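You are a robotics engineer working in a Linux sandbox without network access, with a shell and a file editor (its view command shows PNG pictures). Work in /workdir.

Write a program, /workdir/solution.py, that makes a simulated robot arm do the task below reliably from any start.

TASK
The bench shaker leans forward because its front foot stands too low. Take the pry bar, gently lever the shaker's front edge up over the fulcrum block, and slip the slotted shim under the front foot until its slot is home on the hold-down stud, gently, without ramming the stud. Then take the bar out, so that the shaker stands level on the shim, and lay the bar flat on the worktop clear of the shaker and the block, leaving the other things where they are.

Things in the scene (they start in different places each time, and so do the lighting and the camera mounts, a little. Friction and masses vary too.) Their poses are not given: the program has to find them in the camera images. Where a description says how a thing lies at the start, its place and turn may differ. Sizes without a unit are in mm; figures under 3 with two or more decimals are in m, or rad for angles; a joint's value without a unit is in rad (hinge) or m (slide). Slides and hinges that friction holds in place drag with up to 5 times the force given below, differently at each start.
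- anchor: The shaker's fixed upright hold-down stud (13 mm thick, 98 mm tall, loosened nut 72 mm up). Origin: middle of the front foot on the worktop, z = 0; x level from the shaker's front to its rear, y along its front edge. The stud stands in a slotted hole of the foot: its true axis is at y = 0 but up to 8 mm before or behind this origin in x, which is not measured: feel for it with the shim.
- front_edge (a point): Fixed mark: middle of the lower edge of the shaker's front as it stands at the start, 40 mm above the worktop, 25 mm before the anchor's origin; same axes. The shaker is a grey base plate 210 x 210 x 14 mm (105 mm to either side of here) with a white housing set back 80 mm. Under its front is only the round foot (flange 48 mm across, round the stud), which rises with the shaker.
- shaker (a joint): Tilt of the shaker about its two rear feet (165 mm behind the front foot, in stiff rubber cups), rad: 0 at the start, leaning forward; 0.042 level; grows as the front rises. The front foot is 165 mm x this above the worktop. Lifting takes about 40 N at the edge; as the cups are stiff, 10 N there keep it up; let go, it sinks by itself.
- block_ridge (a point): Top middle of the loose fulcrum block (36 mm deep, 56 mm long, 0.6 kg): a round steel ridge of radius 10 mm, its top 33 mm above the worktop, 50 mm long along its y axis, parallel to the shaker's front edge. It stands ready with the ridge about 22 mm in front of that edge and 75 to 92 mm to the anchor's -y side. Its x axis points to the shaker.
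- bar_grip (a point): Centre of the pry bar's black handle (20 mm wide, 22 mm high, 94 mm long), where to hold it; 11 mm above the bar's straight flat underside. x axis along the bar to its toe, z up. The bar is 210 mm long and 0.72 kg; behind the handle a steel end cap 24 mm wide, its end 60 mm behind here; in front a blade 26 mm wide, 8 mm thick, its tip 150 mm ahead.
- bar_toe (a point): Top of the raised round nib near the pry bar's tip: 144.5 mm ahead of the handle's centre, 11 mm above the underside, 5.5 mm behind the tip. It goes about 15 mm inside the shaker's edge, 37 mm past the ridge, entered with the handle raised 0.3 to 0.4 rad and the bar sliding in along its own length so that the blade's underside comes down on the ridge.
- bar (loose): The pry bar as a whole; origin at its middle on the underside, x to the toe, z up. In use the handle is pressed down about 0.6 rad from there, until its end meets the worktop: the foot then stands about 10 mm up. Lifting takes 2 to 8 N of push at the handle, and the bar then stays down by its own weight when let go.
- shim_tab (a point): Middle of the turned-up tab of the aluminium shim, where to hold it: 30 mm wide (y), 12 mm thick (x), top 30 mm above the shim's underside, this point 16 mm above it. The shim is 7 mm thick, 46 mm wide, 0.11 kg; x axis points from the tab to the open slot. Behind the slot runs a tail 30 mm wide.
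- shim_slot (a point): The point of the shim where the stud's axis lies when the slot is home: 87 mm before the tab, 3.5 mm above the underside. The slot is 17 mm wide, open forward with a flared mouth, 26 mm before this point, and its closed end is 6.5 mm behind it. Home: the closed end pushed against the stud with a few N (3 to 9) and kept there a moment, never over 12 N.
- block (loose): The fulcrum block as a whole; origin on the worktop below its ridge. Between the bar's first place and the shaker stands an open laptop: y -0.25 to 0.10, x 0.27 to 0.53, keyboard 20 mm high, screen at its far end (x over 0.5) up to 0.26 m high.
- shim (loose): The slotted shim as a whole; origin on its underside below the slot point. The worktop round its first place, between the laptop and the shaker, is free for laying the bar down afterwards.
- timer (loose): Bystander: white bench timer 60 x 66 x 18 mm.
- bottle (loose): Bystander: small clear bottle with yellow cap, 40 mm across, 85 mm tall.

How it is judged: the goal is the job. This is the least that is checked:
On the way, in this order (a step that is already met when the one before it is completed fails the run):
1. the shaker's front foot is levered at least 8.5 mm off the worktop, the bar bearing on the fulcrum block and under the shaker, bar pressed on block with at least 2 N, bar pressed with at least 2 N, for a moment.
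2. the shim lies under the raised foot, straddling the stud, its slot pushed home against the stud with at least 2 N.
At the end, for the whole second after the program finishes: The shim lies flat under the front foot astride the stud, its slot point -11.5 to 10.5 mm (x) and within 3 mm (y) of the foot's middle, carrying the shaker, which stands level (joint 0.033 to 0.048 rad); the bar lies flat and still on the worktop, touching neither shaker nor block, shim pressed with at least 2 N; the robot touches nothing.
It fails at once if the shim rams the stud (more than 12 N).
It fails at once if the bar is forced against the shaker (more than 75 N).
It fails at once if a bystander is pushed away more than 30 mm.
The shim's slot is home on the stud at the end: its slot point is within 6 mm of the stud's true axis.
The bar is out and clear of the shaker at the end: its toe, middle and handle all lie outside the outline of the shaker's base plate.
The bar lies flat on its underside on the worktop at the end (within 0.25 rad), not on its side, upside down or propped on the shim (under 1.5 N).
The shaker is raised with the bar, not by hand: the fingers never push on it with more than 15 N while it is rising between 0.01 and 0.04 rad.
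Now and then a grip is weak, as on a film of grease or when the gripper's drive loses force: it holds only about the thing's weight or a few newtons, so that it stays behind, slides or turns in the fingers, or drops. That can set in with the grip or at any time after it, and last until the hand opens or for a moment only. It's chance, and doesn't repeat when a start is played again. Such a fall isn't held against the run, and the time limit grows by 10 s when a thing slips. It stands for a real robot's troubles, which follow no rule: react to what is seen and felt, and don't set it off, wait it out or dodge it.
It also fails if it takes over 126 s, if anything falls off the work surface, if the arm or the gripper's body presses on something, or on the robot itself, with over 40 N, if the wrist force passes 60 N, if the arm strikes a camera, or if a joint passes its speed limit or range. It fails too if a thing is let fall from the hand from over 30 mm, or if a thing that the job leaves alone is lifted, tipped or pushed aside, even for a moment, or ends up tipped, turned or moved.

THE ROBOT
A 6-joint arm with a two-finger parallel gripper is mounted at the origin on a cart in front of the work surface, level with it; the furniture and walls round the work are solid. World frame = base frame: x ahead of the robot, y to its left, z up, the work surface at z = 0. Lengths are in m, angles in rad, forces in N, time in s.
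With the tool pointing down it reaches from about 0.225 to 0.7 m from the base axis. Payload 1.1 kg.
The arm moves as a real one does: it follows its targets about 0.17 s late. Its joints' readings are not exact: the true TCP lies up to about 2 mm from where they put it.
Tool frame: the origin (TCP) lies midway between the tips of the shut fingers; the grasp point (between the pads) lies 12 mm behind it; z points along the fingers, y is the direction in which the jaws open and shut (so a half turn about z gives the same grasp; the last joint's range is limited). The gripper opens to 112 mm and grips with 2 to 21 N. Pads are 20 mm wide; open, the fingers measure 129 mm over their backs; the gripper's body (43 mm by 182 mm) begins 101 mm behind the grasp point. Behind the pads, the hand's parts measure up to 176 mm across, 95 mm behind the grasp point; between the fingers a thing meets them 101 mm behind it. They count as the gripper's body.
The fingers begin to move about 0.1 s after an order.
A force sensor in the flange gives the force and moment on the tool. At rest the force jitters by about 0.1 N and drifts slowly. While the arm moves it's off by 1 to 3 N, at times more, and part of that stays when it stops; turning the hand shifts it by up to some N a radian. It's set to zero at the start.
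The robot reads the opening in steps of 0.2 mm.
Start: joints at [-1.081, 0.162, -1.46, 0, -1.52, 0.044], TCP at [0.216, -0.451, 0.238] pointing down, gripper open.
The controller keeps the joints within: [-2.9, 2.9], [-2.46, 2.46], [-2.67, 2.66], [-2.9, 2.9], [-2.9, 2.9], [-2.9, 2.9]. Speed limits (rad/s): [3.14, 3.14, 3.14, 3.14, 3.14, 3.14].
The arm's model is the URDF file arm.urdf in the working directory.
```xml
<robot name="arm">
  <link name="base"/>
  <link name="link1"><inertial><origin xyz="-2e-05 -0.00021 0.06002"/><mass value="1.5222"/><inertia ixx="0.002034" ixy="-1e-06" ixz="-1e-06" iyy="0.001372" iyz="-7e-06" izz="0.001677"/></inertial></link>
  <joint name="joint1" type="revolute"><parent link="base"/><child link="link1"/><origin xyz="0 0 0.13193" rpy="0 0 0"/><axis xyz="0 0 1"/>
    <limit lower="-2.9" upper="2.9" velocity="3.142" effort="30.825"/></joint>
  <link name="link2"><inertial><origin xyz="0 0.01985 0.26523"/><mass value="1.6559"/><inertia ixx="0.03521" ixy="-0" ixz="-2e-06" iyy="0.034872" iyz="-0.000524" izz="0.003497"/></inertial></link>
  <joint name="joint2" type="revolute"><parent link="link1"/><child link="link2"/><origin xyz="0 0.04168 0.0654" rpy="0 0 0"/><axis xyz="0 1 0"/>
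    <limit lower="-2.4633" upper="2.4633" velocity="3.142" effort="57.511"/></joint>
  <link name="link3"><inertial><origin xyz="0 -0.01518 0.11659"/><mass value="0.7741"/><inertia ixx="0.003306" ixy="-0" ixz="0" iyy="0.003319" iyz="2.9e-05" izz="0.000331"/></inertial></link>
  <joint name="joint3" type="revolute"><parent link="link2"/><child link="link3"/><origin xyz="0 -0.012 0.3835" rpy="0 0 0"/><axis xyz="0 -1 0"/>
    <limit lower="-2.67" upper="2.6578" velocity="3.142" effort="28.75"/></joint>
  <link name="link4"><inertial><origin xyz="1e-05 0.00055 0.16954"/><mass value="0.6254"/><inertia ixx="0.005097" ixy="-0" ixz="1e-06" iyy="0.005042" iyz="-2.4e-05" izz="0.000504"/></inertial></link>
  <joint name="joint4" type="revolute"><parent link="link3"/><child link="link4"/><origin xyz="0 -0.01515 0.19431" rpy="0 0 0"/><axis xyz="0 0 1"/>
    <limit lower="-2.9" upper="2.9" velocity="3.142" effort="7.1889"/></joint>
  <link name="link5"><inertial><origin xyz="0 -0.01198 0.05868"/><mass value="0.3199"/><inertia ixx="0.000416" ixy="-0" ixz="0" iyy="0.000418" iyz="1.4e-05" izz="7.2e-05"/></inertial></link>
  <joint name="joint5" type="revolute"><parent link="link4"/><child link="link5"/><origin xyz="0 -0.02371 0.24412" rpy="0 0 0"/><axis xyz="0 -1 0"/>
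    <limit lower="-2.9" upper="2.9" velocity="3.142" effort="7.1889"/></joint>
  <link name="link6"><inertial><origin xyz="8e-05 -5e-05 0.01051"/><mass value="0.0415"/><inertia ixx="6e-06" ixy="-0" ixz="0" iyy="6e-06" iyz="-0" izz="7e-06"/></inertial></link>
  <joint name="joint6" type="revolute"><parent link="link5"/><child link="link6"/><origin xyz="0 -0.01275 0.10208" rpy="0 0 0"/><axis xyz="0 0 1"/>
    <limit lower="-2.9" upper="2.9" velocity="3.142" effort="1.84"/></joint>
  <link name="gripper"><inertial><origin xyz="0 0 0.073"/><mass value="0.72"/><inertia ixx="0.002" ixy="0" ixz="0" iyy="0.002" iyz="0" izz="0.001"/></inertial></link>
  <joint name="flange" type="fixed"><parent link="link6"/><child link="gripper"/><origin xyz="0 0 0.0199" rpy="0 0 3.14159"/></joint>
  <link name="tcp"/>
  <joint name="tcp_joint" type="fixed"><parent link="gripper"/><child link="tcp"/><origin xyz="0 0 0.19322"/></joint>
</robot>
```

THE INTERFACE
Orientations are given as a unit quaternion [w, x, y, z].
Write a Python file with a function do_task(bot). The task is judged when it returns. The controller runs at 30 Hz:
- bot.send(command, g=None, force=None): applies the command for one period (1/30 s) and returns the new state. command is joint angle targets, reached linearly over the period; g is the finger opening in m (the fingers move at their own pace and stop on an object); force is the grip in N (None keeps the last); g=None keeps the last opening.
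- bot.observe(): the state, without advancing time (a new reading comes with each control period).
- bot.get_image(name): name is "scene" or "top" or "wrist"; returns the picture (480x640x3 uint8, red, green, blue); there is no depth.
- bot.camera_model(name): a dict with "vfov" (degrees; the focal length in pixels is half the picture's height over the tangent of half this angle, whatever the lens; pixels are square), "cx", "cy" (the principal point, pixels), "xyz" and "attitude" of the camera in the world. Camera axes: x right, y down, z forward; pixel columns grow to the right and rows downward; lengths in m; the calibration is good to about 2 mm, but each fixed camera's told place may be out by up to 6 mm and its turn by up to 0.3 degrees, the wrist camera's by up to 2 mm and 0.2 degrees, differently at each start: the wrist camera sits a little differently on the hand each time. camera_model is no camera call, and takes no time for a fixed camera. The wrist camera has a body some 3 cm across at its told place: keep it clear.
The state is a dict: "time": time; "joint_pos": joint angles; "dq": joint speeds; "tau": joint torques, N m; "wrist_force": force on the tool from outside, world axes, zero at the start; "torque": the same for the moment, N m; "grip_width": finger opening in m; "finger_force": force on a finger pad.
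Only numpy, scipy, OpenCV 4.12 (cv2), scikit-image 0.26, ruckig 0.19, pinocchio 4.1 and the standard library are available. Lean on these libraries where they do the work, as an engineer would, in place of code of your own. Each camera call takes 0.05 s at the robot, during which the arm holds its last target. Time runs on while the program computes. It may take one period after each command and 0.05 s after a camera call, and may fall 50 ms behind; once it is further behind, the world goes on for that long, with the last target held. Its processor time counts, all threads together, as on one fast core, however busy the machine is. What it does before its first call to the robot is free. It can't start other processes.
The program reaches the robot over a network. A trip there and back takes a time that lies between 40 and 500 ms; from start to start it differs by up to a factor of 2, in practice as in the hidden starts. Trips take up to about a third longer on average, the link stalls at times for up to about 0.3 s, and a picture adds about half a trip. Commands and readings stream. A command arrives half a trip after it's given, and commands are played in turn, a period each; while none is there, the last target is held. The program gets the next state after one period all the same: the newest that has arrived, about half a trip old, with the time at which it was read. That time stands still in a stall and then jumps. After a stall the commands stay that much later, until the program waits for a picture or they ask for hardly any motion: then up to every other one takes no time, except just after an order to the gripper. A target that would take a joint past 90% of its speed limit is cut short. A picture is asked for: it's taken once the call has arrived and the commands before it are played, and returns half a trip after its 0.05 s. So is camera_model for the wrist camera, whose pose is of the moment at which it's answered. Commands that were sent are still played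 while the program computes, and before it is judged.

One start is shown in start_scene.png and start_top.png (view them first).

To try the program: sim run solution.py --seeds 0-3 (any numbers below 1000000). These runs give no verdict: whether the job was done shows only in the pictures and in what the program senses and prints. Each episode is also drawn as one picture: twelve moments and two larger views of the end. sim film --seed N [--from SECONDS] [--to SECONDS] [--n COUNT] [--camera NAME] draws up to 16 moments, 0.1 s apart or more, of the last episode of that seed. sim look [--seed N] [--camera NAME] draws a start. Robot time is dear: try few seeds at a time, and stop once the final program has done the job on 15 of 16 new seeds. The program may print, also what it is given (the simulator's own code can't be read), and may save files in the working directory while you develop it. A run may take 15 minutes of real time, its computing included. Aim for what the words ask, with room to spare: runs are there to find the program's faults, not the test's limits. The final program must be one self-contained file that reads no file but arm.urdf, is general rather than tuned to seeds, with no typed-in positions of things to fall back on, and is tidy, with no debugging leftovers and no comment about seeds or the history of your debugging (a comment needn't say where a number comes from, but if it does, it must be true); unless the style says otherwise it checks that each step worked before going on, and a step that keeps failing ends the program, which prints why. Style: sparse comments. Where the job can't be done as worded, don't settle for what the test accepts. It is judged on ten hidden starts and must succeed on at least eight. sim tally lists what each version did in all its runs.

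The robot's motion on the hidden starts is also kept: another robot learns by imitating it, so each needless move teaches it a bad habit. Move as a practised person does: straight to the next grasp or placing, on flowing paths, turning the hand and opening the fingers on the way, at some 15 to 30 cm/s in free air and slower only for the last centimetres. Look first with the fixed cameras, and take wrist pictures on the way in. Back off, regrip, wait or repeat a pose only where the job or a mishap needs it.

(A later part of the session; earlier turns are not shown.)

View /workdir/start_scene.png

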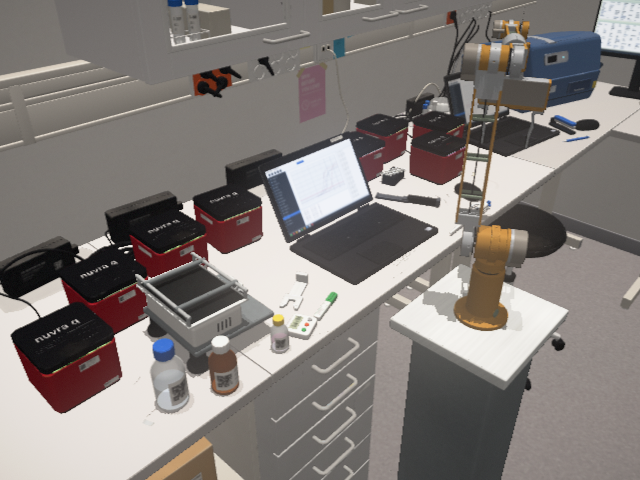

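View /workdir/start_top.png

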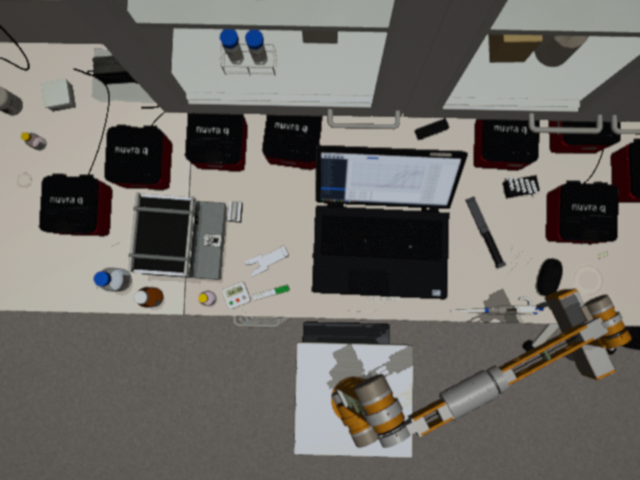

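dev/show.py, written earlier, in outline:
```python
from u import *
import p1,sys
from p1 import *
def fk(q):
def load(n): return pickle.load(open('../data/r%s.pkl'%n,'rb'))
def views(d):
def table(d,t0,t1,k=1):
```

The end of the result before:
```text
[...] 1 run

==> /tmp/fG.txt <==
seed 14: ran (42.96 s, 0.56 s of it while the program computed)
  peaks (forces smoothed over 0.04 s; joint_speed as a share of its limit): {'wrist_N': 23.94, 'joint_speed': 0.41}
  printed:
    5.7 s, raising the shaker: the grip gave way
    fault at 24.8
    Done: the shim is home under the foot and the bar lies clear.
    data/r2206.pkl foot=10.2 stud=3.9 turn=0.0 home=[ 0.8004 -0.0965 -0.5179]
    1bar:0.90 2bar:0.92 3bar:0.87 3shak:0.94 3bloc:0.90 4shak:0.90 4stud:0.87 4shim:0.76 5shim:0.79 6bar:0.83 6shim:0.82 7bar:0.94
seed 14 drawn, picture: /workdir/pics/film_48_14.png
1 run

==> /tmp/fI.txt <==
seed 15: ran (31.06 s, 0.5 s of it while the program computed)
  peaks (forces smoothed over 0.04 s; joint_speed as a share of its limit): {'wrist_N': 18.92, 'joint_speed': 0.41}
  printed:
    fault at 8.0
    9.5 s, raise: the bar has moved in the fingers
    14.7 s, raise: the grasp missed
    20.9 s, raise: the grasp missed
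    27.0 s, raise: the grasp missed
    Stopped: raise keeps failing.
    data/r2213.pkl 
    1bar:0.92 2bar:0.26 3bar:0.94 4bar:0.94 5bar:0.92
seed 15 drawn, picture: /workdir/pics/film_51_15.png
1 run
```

```bash
cd /workdir/dev; python3 show.py 2204 | grep -v '  v'; python3 -c "
from show import *
table(load(2204),13,18,5);print();table(load(2206),4.6,6.4,3)"; cp ../pics/a.png ../pics/c.png;  python3 show.py 2213 | tail -32; python3 -c "
from show import *
table(load(2213),7.8,10.5,3)"
```

View /workdir/pics/a.png

View /workdir/pics/c.png

```text
find_bar 0.6
take 3.2
bring_bar 5.3
enter 9.9
press 12.0
open_hand 15.9
inspect 16.0
  -> inspect 0.0019513357782372162
  timer [-0.0533  0.1273 -0.0005 -2.5527 -0.    ]
let_go 18.6
find_bar 18.6
take 20.3
press 22.8
open_hand 25.9
inspect 26.0
  -> inspect 0.010072021579819571
  timer [-0.0537  0.1275 -0.0005 -2.551  -0.    ]
13.01 [ 522.02  275.08   59.86 1587.79   -3.87] [ -1.82  -3.13 -13.00] [ 5.15 -1.45 -6.19] [0.07 0.00 0.14] 19.8 21.0
13.14 [ 522.11  273.54   55.50 1588.24  -52.47] [ -2.36  -2.23 -12.16] [ 4.78 -1.94 -6.02] [ 0.12 -0.00  0.14] 19.8 21.0
13.34 [ 521.89  272.22   51.05 1584.68  -99.70] [ -2.70  -1.62 -12.12] [ 5.37 -1.52 -4.50] [-0.13 -0.07  0.14] 20.0 21.0
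13.51 [ 521.33  271.71   49.94 1583.13 -127.08] [ -2.77  -1.80 -15.92] [ 4.01 -2.98  1.12] [-0.16  0.12  0.18] 20.0 21.0
13.51 [ 521.33  271.71   49.94 1583.13 -127.08] [ -3.33  -2.35 -20.86] [ 4.01 -2.98  1.12] [-0.16  0.12  0.18] 20.0 21.0
13.79 [ 521.51  272.34   45.37 1584.45 -159.81] [ -3.63  -3.19 -21.27] [ 3.83 -2.79  5.06] [-0.03  0.26  0.19] 20.0 21.0
14.00 [ 521.51  272.42   43.40 1584.76 -164.30] [ -3.64  -3.17 -24.30] [ 3.82 -2.56  5.29] [0.00 0.26 0.18] 20.0 21.0
14.18 [ 521.53  272.37   40.87 1584.86 -166.13] [ -3.66  -2.73 -26.70] [ 3.84 -2.30  5.38] [0.04 0.24 0.17] 20.0 21.0
14.34 [ 521.49  272.04   36.33 1584.71 -166.52] [ -3.94  -2.28 -25.67] [ 4.47 -2.28  4.88] [0.07 0.17 0.17] 20.0 21.0
14.51 [ 521.52  271.82   31.37 1584.66 -166.37] [ -4.61  -2.37 -22.63] [ 4.24 -2.44  4.61] [0.03 0.16 0.17] 20.0 21.0
14.67 [ 521.57  271.81   26.56 1584.50 -166.21] [ -5.32  -2.71 -19.68] [ 4.19 -2.75  4.54] [0.00 0.17 0.17] 20.0 21.0
14.84 [ 521.61  271.84   21.70 1584.02 -166.16] [ -6.02  -3.08 -16.68] [ 3.61 -3.22  5.46] [0.01 0.17 0.17] 20.0 21.0
15.01 [ 521.62  271.80   19.02 1583.81 -166.50] [ -6.69  -3.38 -15.86] [ 4.20 -2.68  4.84] [0.03 0.10 0.16] 19.8 21.0
15.15 [ 521.63  271.77   17.68 1584.23 -167.01] [ -7.35  -3.69 -16.37] [ 4.32 -2.55  5.67] [0.05 0.04 0.14] 19.8 21.0
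15.33 [ 521.67  271.70   15.98 1583.36 -167.77] [ -8.05  -3.97 -16.53] [ 4.99 -2.26  5.44] [ 0.08 -0.04  0.15] 19.3 21.0
15.51 [ 521.74  271.60   13.92 1583.04 -168.50] [ -8.78  -4.21 -16.32] [ 4.73 -2.01  5.00] [ 0.05 -0.03  0.13] 19.1 21.0
15.66 [ 521.82  271.52   12.27 1582.69 -169.21] [ -7.88  -3.62 -13.23] [ 5.01 -2.62  5.05] [ 0.05 -0.04  0.14] 19.1 21.0
15.83 [ 521.83  271.41   10.57 1582.39 -169.89] [-1.85 -0.36 -0.96] [ 5.50 -2.06  4.99] [ 0.11 -0.13  0.12] 19.1 21.0
15.99 [ 521.82  271.21    9.13 1582.09 -170.42] [-1.46  0.03  1.14] [ 5.94 -1.61  4.96] [ 0.15 -0.22  0.09] 19.1 2.5
16.16 [ 521.80  270.96    7.80 1581.68 -170.82] [-1.44  0.28  3.47] [ 6.39 -2.12  4.82] [ 0.18 -0.29  0.11] 19.1 2.5
16.33 [ 520.58  270.78    8.34 1581.86 -167.15] [-0.22  0.46 13.24] [ 7.18 -0.97  0.30] [ 0.18 -0.39  0.06] 19.1 2.5
16.51 [ 518.40  270.15    8.65 1584.97 -159.48] [ 1.95  1.10 34.28] [ 4.96 -1.20  0.13] [-0.09 -0.07  0.14] 21.4 0.0
16.68 [ 517.43  269.80    8.70 1585.40 -157.13] [-0.63  1.96 56.84] [ 5.58 -1.98  0.19] [-0.09 -0.04  0.16] 41.5 0.0
16.84 [ 518.35  270.13   11.14 1584.85 -156.97] [-23.46   4.80  73.27] [ 4.38 -2.08 -0.90] [-0.09 -0.03  0.14] 49.6 0.0
17.01 [ 519.27  270.51   26.21 1584.67 -157.84] [-60.87   9.70  73.93] [ 4.96 -2.01 -0.54] [-0.07 -0.03  0.15] 50.1 0.0
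17.17 [ 519.96  271.02   48.43 1584.10 -160.39] [-90.66  13.40  63.53] [ 5.09 -2.19 -0.19] [-0.08 -0.05  0.15] 50.1 0.0
17.33 [ 515.42  271.06   72.41 1576.51 -173.62] [-94.64  14.59  43.00] [ 7.00 -2.76  0.43] [-0.13 -0.08  0.14] 50.1 0.0
17.51 [ 486.46  275.58   92.30 1570.66 -206.80] [-65.87  10.10  23.19] [ 3.50 -3.97 -0.79] [-0.16  0.04  0.17] 50.1 0.0
17.65 [ 457.29  280.24  105.55 1562.75 -241.65] [-36.70   5.44   9.94] [ 4.13 -2.15  0.27] [-0.14 -0.03  0.15] 50.1 0.0
17.84 [ 429.59  286.00  116.49 1561.32 -273.35] [-9.00 -0.32 -1.00] [ 2.89 -3.25 -0.22] [-0.18 -0.02  0.15] 50.1 0.0

4.61 [ 394.05 -386.21    5.86  260.24 -249.47] [ 0.11 -2.34  0.14] [-0.63  3.72  2.14] [0.52 0.25 0.13] 19.8 21.1
4.70 [ 394.26 -386.73    5.85  261.24 -249.85] [-0.10 -1.81  0.15] [0.38 1.87 1.92] [0.40 0.11 0.08] 19.8 21.0
4.81 [ 394.29 -386.79    5.83  261.69 -249.80] [-0.14 -1.73  0.35] [0.06 2.08 1.80] [0.25 0.15 0.05] 19.8 21.0
4.91 [ 394.28 -386.80    5.82  261.90 -249.75] [-0.12 -1.53  1.65] [0.22 2.15 1.46] [0.29 0.14 0.07] 19.8 21.0
5.01 [ 394.29 -386.80    5.83  261.86 -249.73] [-0.09 -1.04  5.21] [0.63 2.23 1.74] [0.30 0.10 0.04] 19.8 21.0
5.12 [ 394.27 -386.81    5.82  261.85 -249.62] [-0.05 -0.44 12.12] [0.82 2.57 1.60] [0.33 0.07 0.06] 19.8 21.0
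5.22 [ 394.26 -386.81    5.82  261.82 -249.45] [-0.01 -0.02 22.52] [1.37 2.15 1.36] [ 0.35 -0.02  0.06] 19.8 21.0
5.32 [ 393.90 -386.95    5.87  261.80 -248.36] [ 0.40  1.85 34.53] [ 2.39  0.96 -2.65] [-0.03 -0.07 -0.01] 19.8 21.0
5.42 [ 392.74 -387.22    9.01  260.91 -246.47] [ 1.75  9.81 41.12] [ 1.42 -1.16 -3.48] [-0.29  0.07 -0.04] 19.8 21.0
5.51 [ 391.52 -387.56   16.65  261.21 -243.82] [ 3.38 26.71 38.46] [ 1.04  0.17 -3.26] [-0.26  0.10 -0.05] 19.6 21.0
5.62 [ 391.28 -388.15   31.06  256.34 -248.89] [ 4.16 48.72 25.44] [ 1.57 -0.47 -0.12] [-0.09  0.12 -0.03] 5.1 0.0
5.71 [ 390.65 -384.73   41.75  263.73 -247.00] [ 5.04 55.19 14.96] [ 0.89 -0.06 -0.41] [-0.08  0.13 -0.03] 0.7 0.0
5.81 [ 394.25 -376.87   52.44  289.81 -251.24] [ 1.44 47.33  4.27] [ 0.30 -0.44  0.71] [-0.09  0.12 -0.04] 0.5 0.0
5.92 [ 395.36 -356.56   56.89  341.63 -250.50] [ 0.33 27.02 -0.18] [-0.00  0.63 -0.85] [-0.08  0.12 -0.03] 0.5 0.0
6.02 [ 397.88 -336.55   57.30  387.56 -252.31] [-2.19  7.01 -0.59] [-0.62  0.14  0.89] [-0.02  0.17 -0.01] 0.5 0.0
6.12 [ 397.55 -329.94   57.18  407.09 -251.80] [-1.31 -0.55 -0.33] [ 0.21  0.45 -0.42] [-0.04  0.14 -0.01] 0.5 0.0
6.22 [ 397.01 -328.38   56.93  411.23 -250.94] [ 1.17 -5.45  0.39] [ 1.06  0.34 -0.08] [-0.06  0.15 -0.01] 0.5 0.0
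6.32 [ 396.70 -328.30   56.77  411.57 -250.49] [ 1.68 -5.89  0.61] [0.76 0.52 0.07] [-0.07  0.15 -0.02] 0.5 0.0
let_go 9.5
open_hand 10.0
find_bar 10.8
  v3 BAR 0.83 [0.4433 0.1482 0.0056 1.4813 0.0075] rel [-0.0614  0.0108  0.0056 -0.0435  0.0075]
  v3 BAR 0.86 [0.4436 0.148  0.0116 1.4828 0.0441] rel [-0.0616  0.0105  0.0016 -0.0421  0.0441]
  v3 BAR 0.93 [0.4441 0.1496 0.0181 1.4882 0.1352] rel [-0.06    0.01   -0.0019 -0.0366  0.1352]
  v3 BAR 0.93 [0.4442 0.1498 0.0188 1.4888 0.1419] rel [ 0.     -0.0001  0.0007  0.0006  0.0068]
  v3 BAR 0.94 [0.4442 0.1498 0.0194 1.4888 0.1451] rel [-0.     -0.      0.0005  0.      0.0032]
  v3 BAR 0.94 [0.4442 0.1498 0.0196 1.4889 0.1461] rel [-0.     -0.      0.0002  0.0001  0.001 ]
take 12.4
let_go 14.7
open_hand 16.3
find_bar 17.2
  v4 BAR 0.82 [0.4465 0.1496 0.0075 1.4864 0.0592] rel [-0.     -0.0023  0.0075 -0.0025  0.0592]
  v4 BAR 0.87 [0.4465 0.1473 0.0137 1.4867 0.0595] rel [-0.0023 -0.0025  0.0037 -0.0022  0.0595]
  v4 BAR 0.94 [0.4466 0.1487 0.0181 1.4865 0.1122] rel [-0.0009 -0.0025 -0.0019 -0.0024  0.1122]
  v4 BAR 0.94 [0.4466 0.1487 0.0181 1.4865 0.1128] rel [ 0.      0.      0.     -0.      0.0006]
  v4 BAR 0.94 [0.4466 0.1487 0.0181 1.4865 0.1133] rel [-0.      0.     -0.     -0.      0.0005]
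  v4 BAR 0.94 [0.4466 0.1487 0.0181 1.4863 0.111 ] rel [ 0.      0.      0.     -0.0002 -0.0023]
take 18.6
let_go 20.9
open_hand 22.4
find_bar 23.3
  v5 BAR 0.80 [0.4532 0.147  0.0062 1.4622 0.0536] rel [-0.0011 -0.0067  0.0062 -0.024   0.0536]
  v5 BAR 0.83 [0.4529 0.1442 0.013  1.4614 0.0463] rel [-0.0039 -0.0067  0.003  -0.0248  0.0463]
  v5 BAR 0.92 [0.453  0.146  0.0182 1.461  0.1108] rel [-0.0021 -0.0067 -0.0018 -0.0252  0.1108]
  v5 BAR 0.92 [0.453  0.1461 0.0183 1.461  0.112 ] rel [ 0.     -0.      0.0001  0.      0.0012]
  v5 BAR 0.92 [0.453  0.1461 0.0183 1.461  0.1119] rel [ 0.  0.  0. -0. -0.]
  v5 BAR 0.92 [0.453  0.1461 0.0183 1.461  0.112 ] rel [-0.     -0.      0.      0.      0.0001]
take 24.7
let_go 27.0
open_hand 28.5
7.81 [ 409.56  -39.63   63.91 1053.03 -262.24] [ 30.49 176.71  14.96] [-2.82 -3.19 -6.77] [-0.35  0.17  0.09] 19.8 21.0
7.94 [ 412.51   -5.45   65.01 1119.55 -276.89] [ 32.00 167.03  16.10] [-2.96 -3.56 -8.78] [-0.34  0.17  0.11] 19.8 21.0
8.05 [ 416.05   20.89   67.36 1167.72 -290.77] [ 32.89 164.98  15.97] [-3.59 -2.04 -5.48] [-0.42  0.13  0.09] 19.8 21.0
8.15 [ 420.62   45.18   70.10 1210.83 -304.65] [ 32.25 162.21  15.21] [-4.30 -2.15 -5.44] [-0.45  0.09  0.09] 19.8 21.0
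8.25 [ 424.96   69.49   72.37 1253.09 -318.23] [ 30.50 152.13  14.24] [-3.29 -2.49 -7.60] [-0.48  0.08  0.08] 19.8 21.0
8.33 [ 428.69   89.70   74.20 1288.55 -329.54] [ 27.82 137.68  12.94] [-4.47 -2.37 -8.10] [-0.49  0.08  0.09] 19.8 21.0
8.45 [ 434.12  118.01   76.83 1338.42 -345.51] [ 22.55 110.26  10.39] [-2.94 -3.97 -6.22] [-0.55  0.05  0.07] 19.8 21.0
8.55 [ 439.29  142.84   80.21 1380.36 -360.72] [17.39 85.44  7.01] [-3.52 -3.51 -4.14] [-0.34  0.05  0.10] 20.0 21.0
8.64 [ 446.47  165.56   85.45 1418.47 -376.45] [10.21 62.72  1.77] [-2.49 -1.49  1.14] [-0.09 -0.08  0.08] 6.5 0.0
8.72 [ 451.00  185.55   88.70 1453.06 -388.37] [ 5.68 42.73 -1.49] [-1.46 -2.31  0.28] [-0.12 -0.06  0.07] 1.2 0.0
8.84 [ 455.01  208.83   91.07 1493.33 -401.54] [ 1.66 19.45 -3.85] [-2.69 -2.39 -0.16] [-0.08 -0.07  0.09] 0.5 0.0
8.95 [ 456.61  221.63   90.74 1515.26 -407.94] [ 0.07  6.65 -3.52] [-2.84 -2.28 -0.65] [-0.10 -0.08  0.08] 0.5 0.0
9.54 [ 456.75  228.04   87.22 1525.76 -409.94] [-0.07  0.24 -0.00] [-2.62 -3.01  0.05] [-0.12 -0.07  0.08] 0.5 0.0
9.60 [ 456.76  228.05   87.20 1525.77 -409.93] [-0.08  0.23  0.02] [-2.70 -3.27 -0.10] [-0.12 -0.09  0.09] 0.5 0.0
9.74 [ 456.70  228.17   87.19 1526.03 -409.92] [-0.02  0.11  0.03] [-2.76 -3.24 -0.01] [-0.12 -0.08  0.08] 0.5 0.0
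9.84 [ 456.67  228.23   87.18 1526.15 -409.91] [0.01 0.05 0.04] [-2.81 -2.97 -0.03] [-0.12 -0.09  0.09] 0.5 0.0
9.93 [ 456.66  228.26   87.18 1526.20 -409.93] [ 0.02 -0.03  0.02] [-2.74 -3.17 -0.37] [-0.12 -0.08  0.08] 0.5 0.0
10.05 [ 456.65  228.30   87.19 1526.18 -410.04] [ 0.03 -0.10 -0.00] [-2.42 -2.90 -0.05] [-0.11 -0.07  0.07] 0.5 0.0
10.15 [ 456.66  228.29   87.21 1526.18 -410.01] [ 0.02 -0.08 -0.01] [-2.81 -3.05 -0.03] [-0.13 -0.07  0.09] 0.5 0.0
10.22 [ 456.64  228.30   87.20 1526.18 -410.04] [ 0.04 -0.09  0.41] [-2.65 -3.00  0.01] [-0.13 -0.08  0.08] 0.5 0.0
10.35 [ 456.66  228.31   87.21 1526.19 -410.04] [ 0.02 -0.10  3.35] [-2.48 -3.03 -0.18] [-0.12 -0.08  0.08] 0.5 0.0
10.42 [ 456.65  228.29   87.19 1526.18 -410.02] [ 0.04 -0.08  9.61] [-2.66 -3.01  0.02] [-0.12 -0.09  0.09] 1.4 0.0
```

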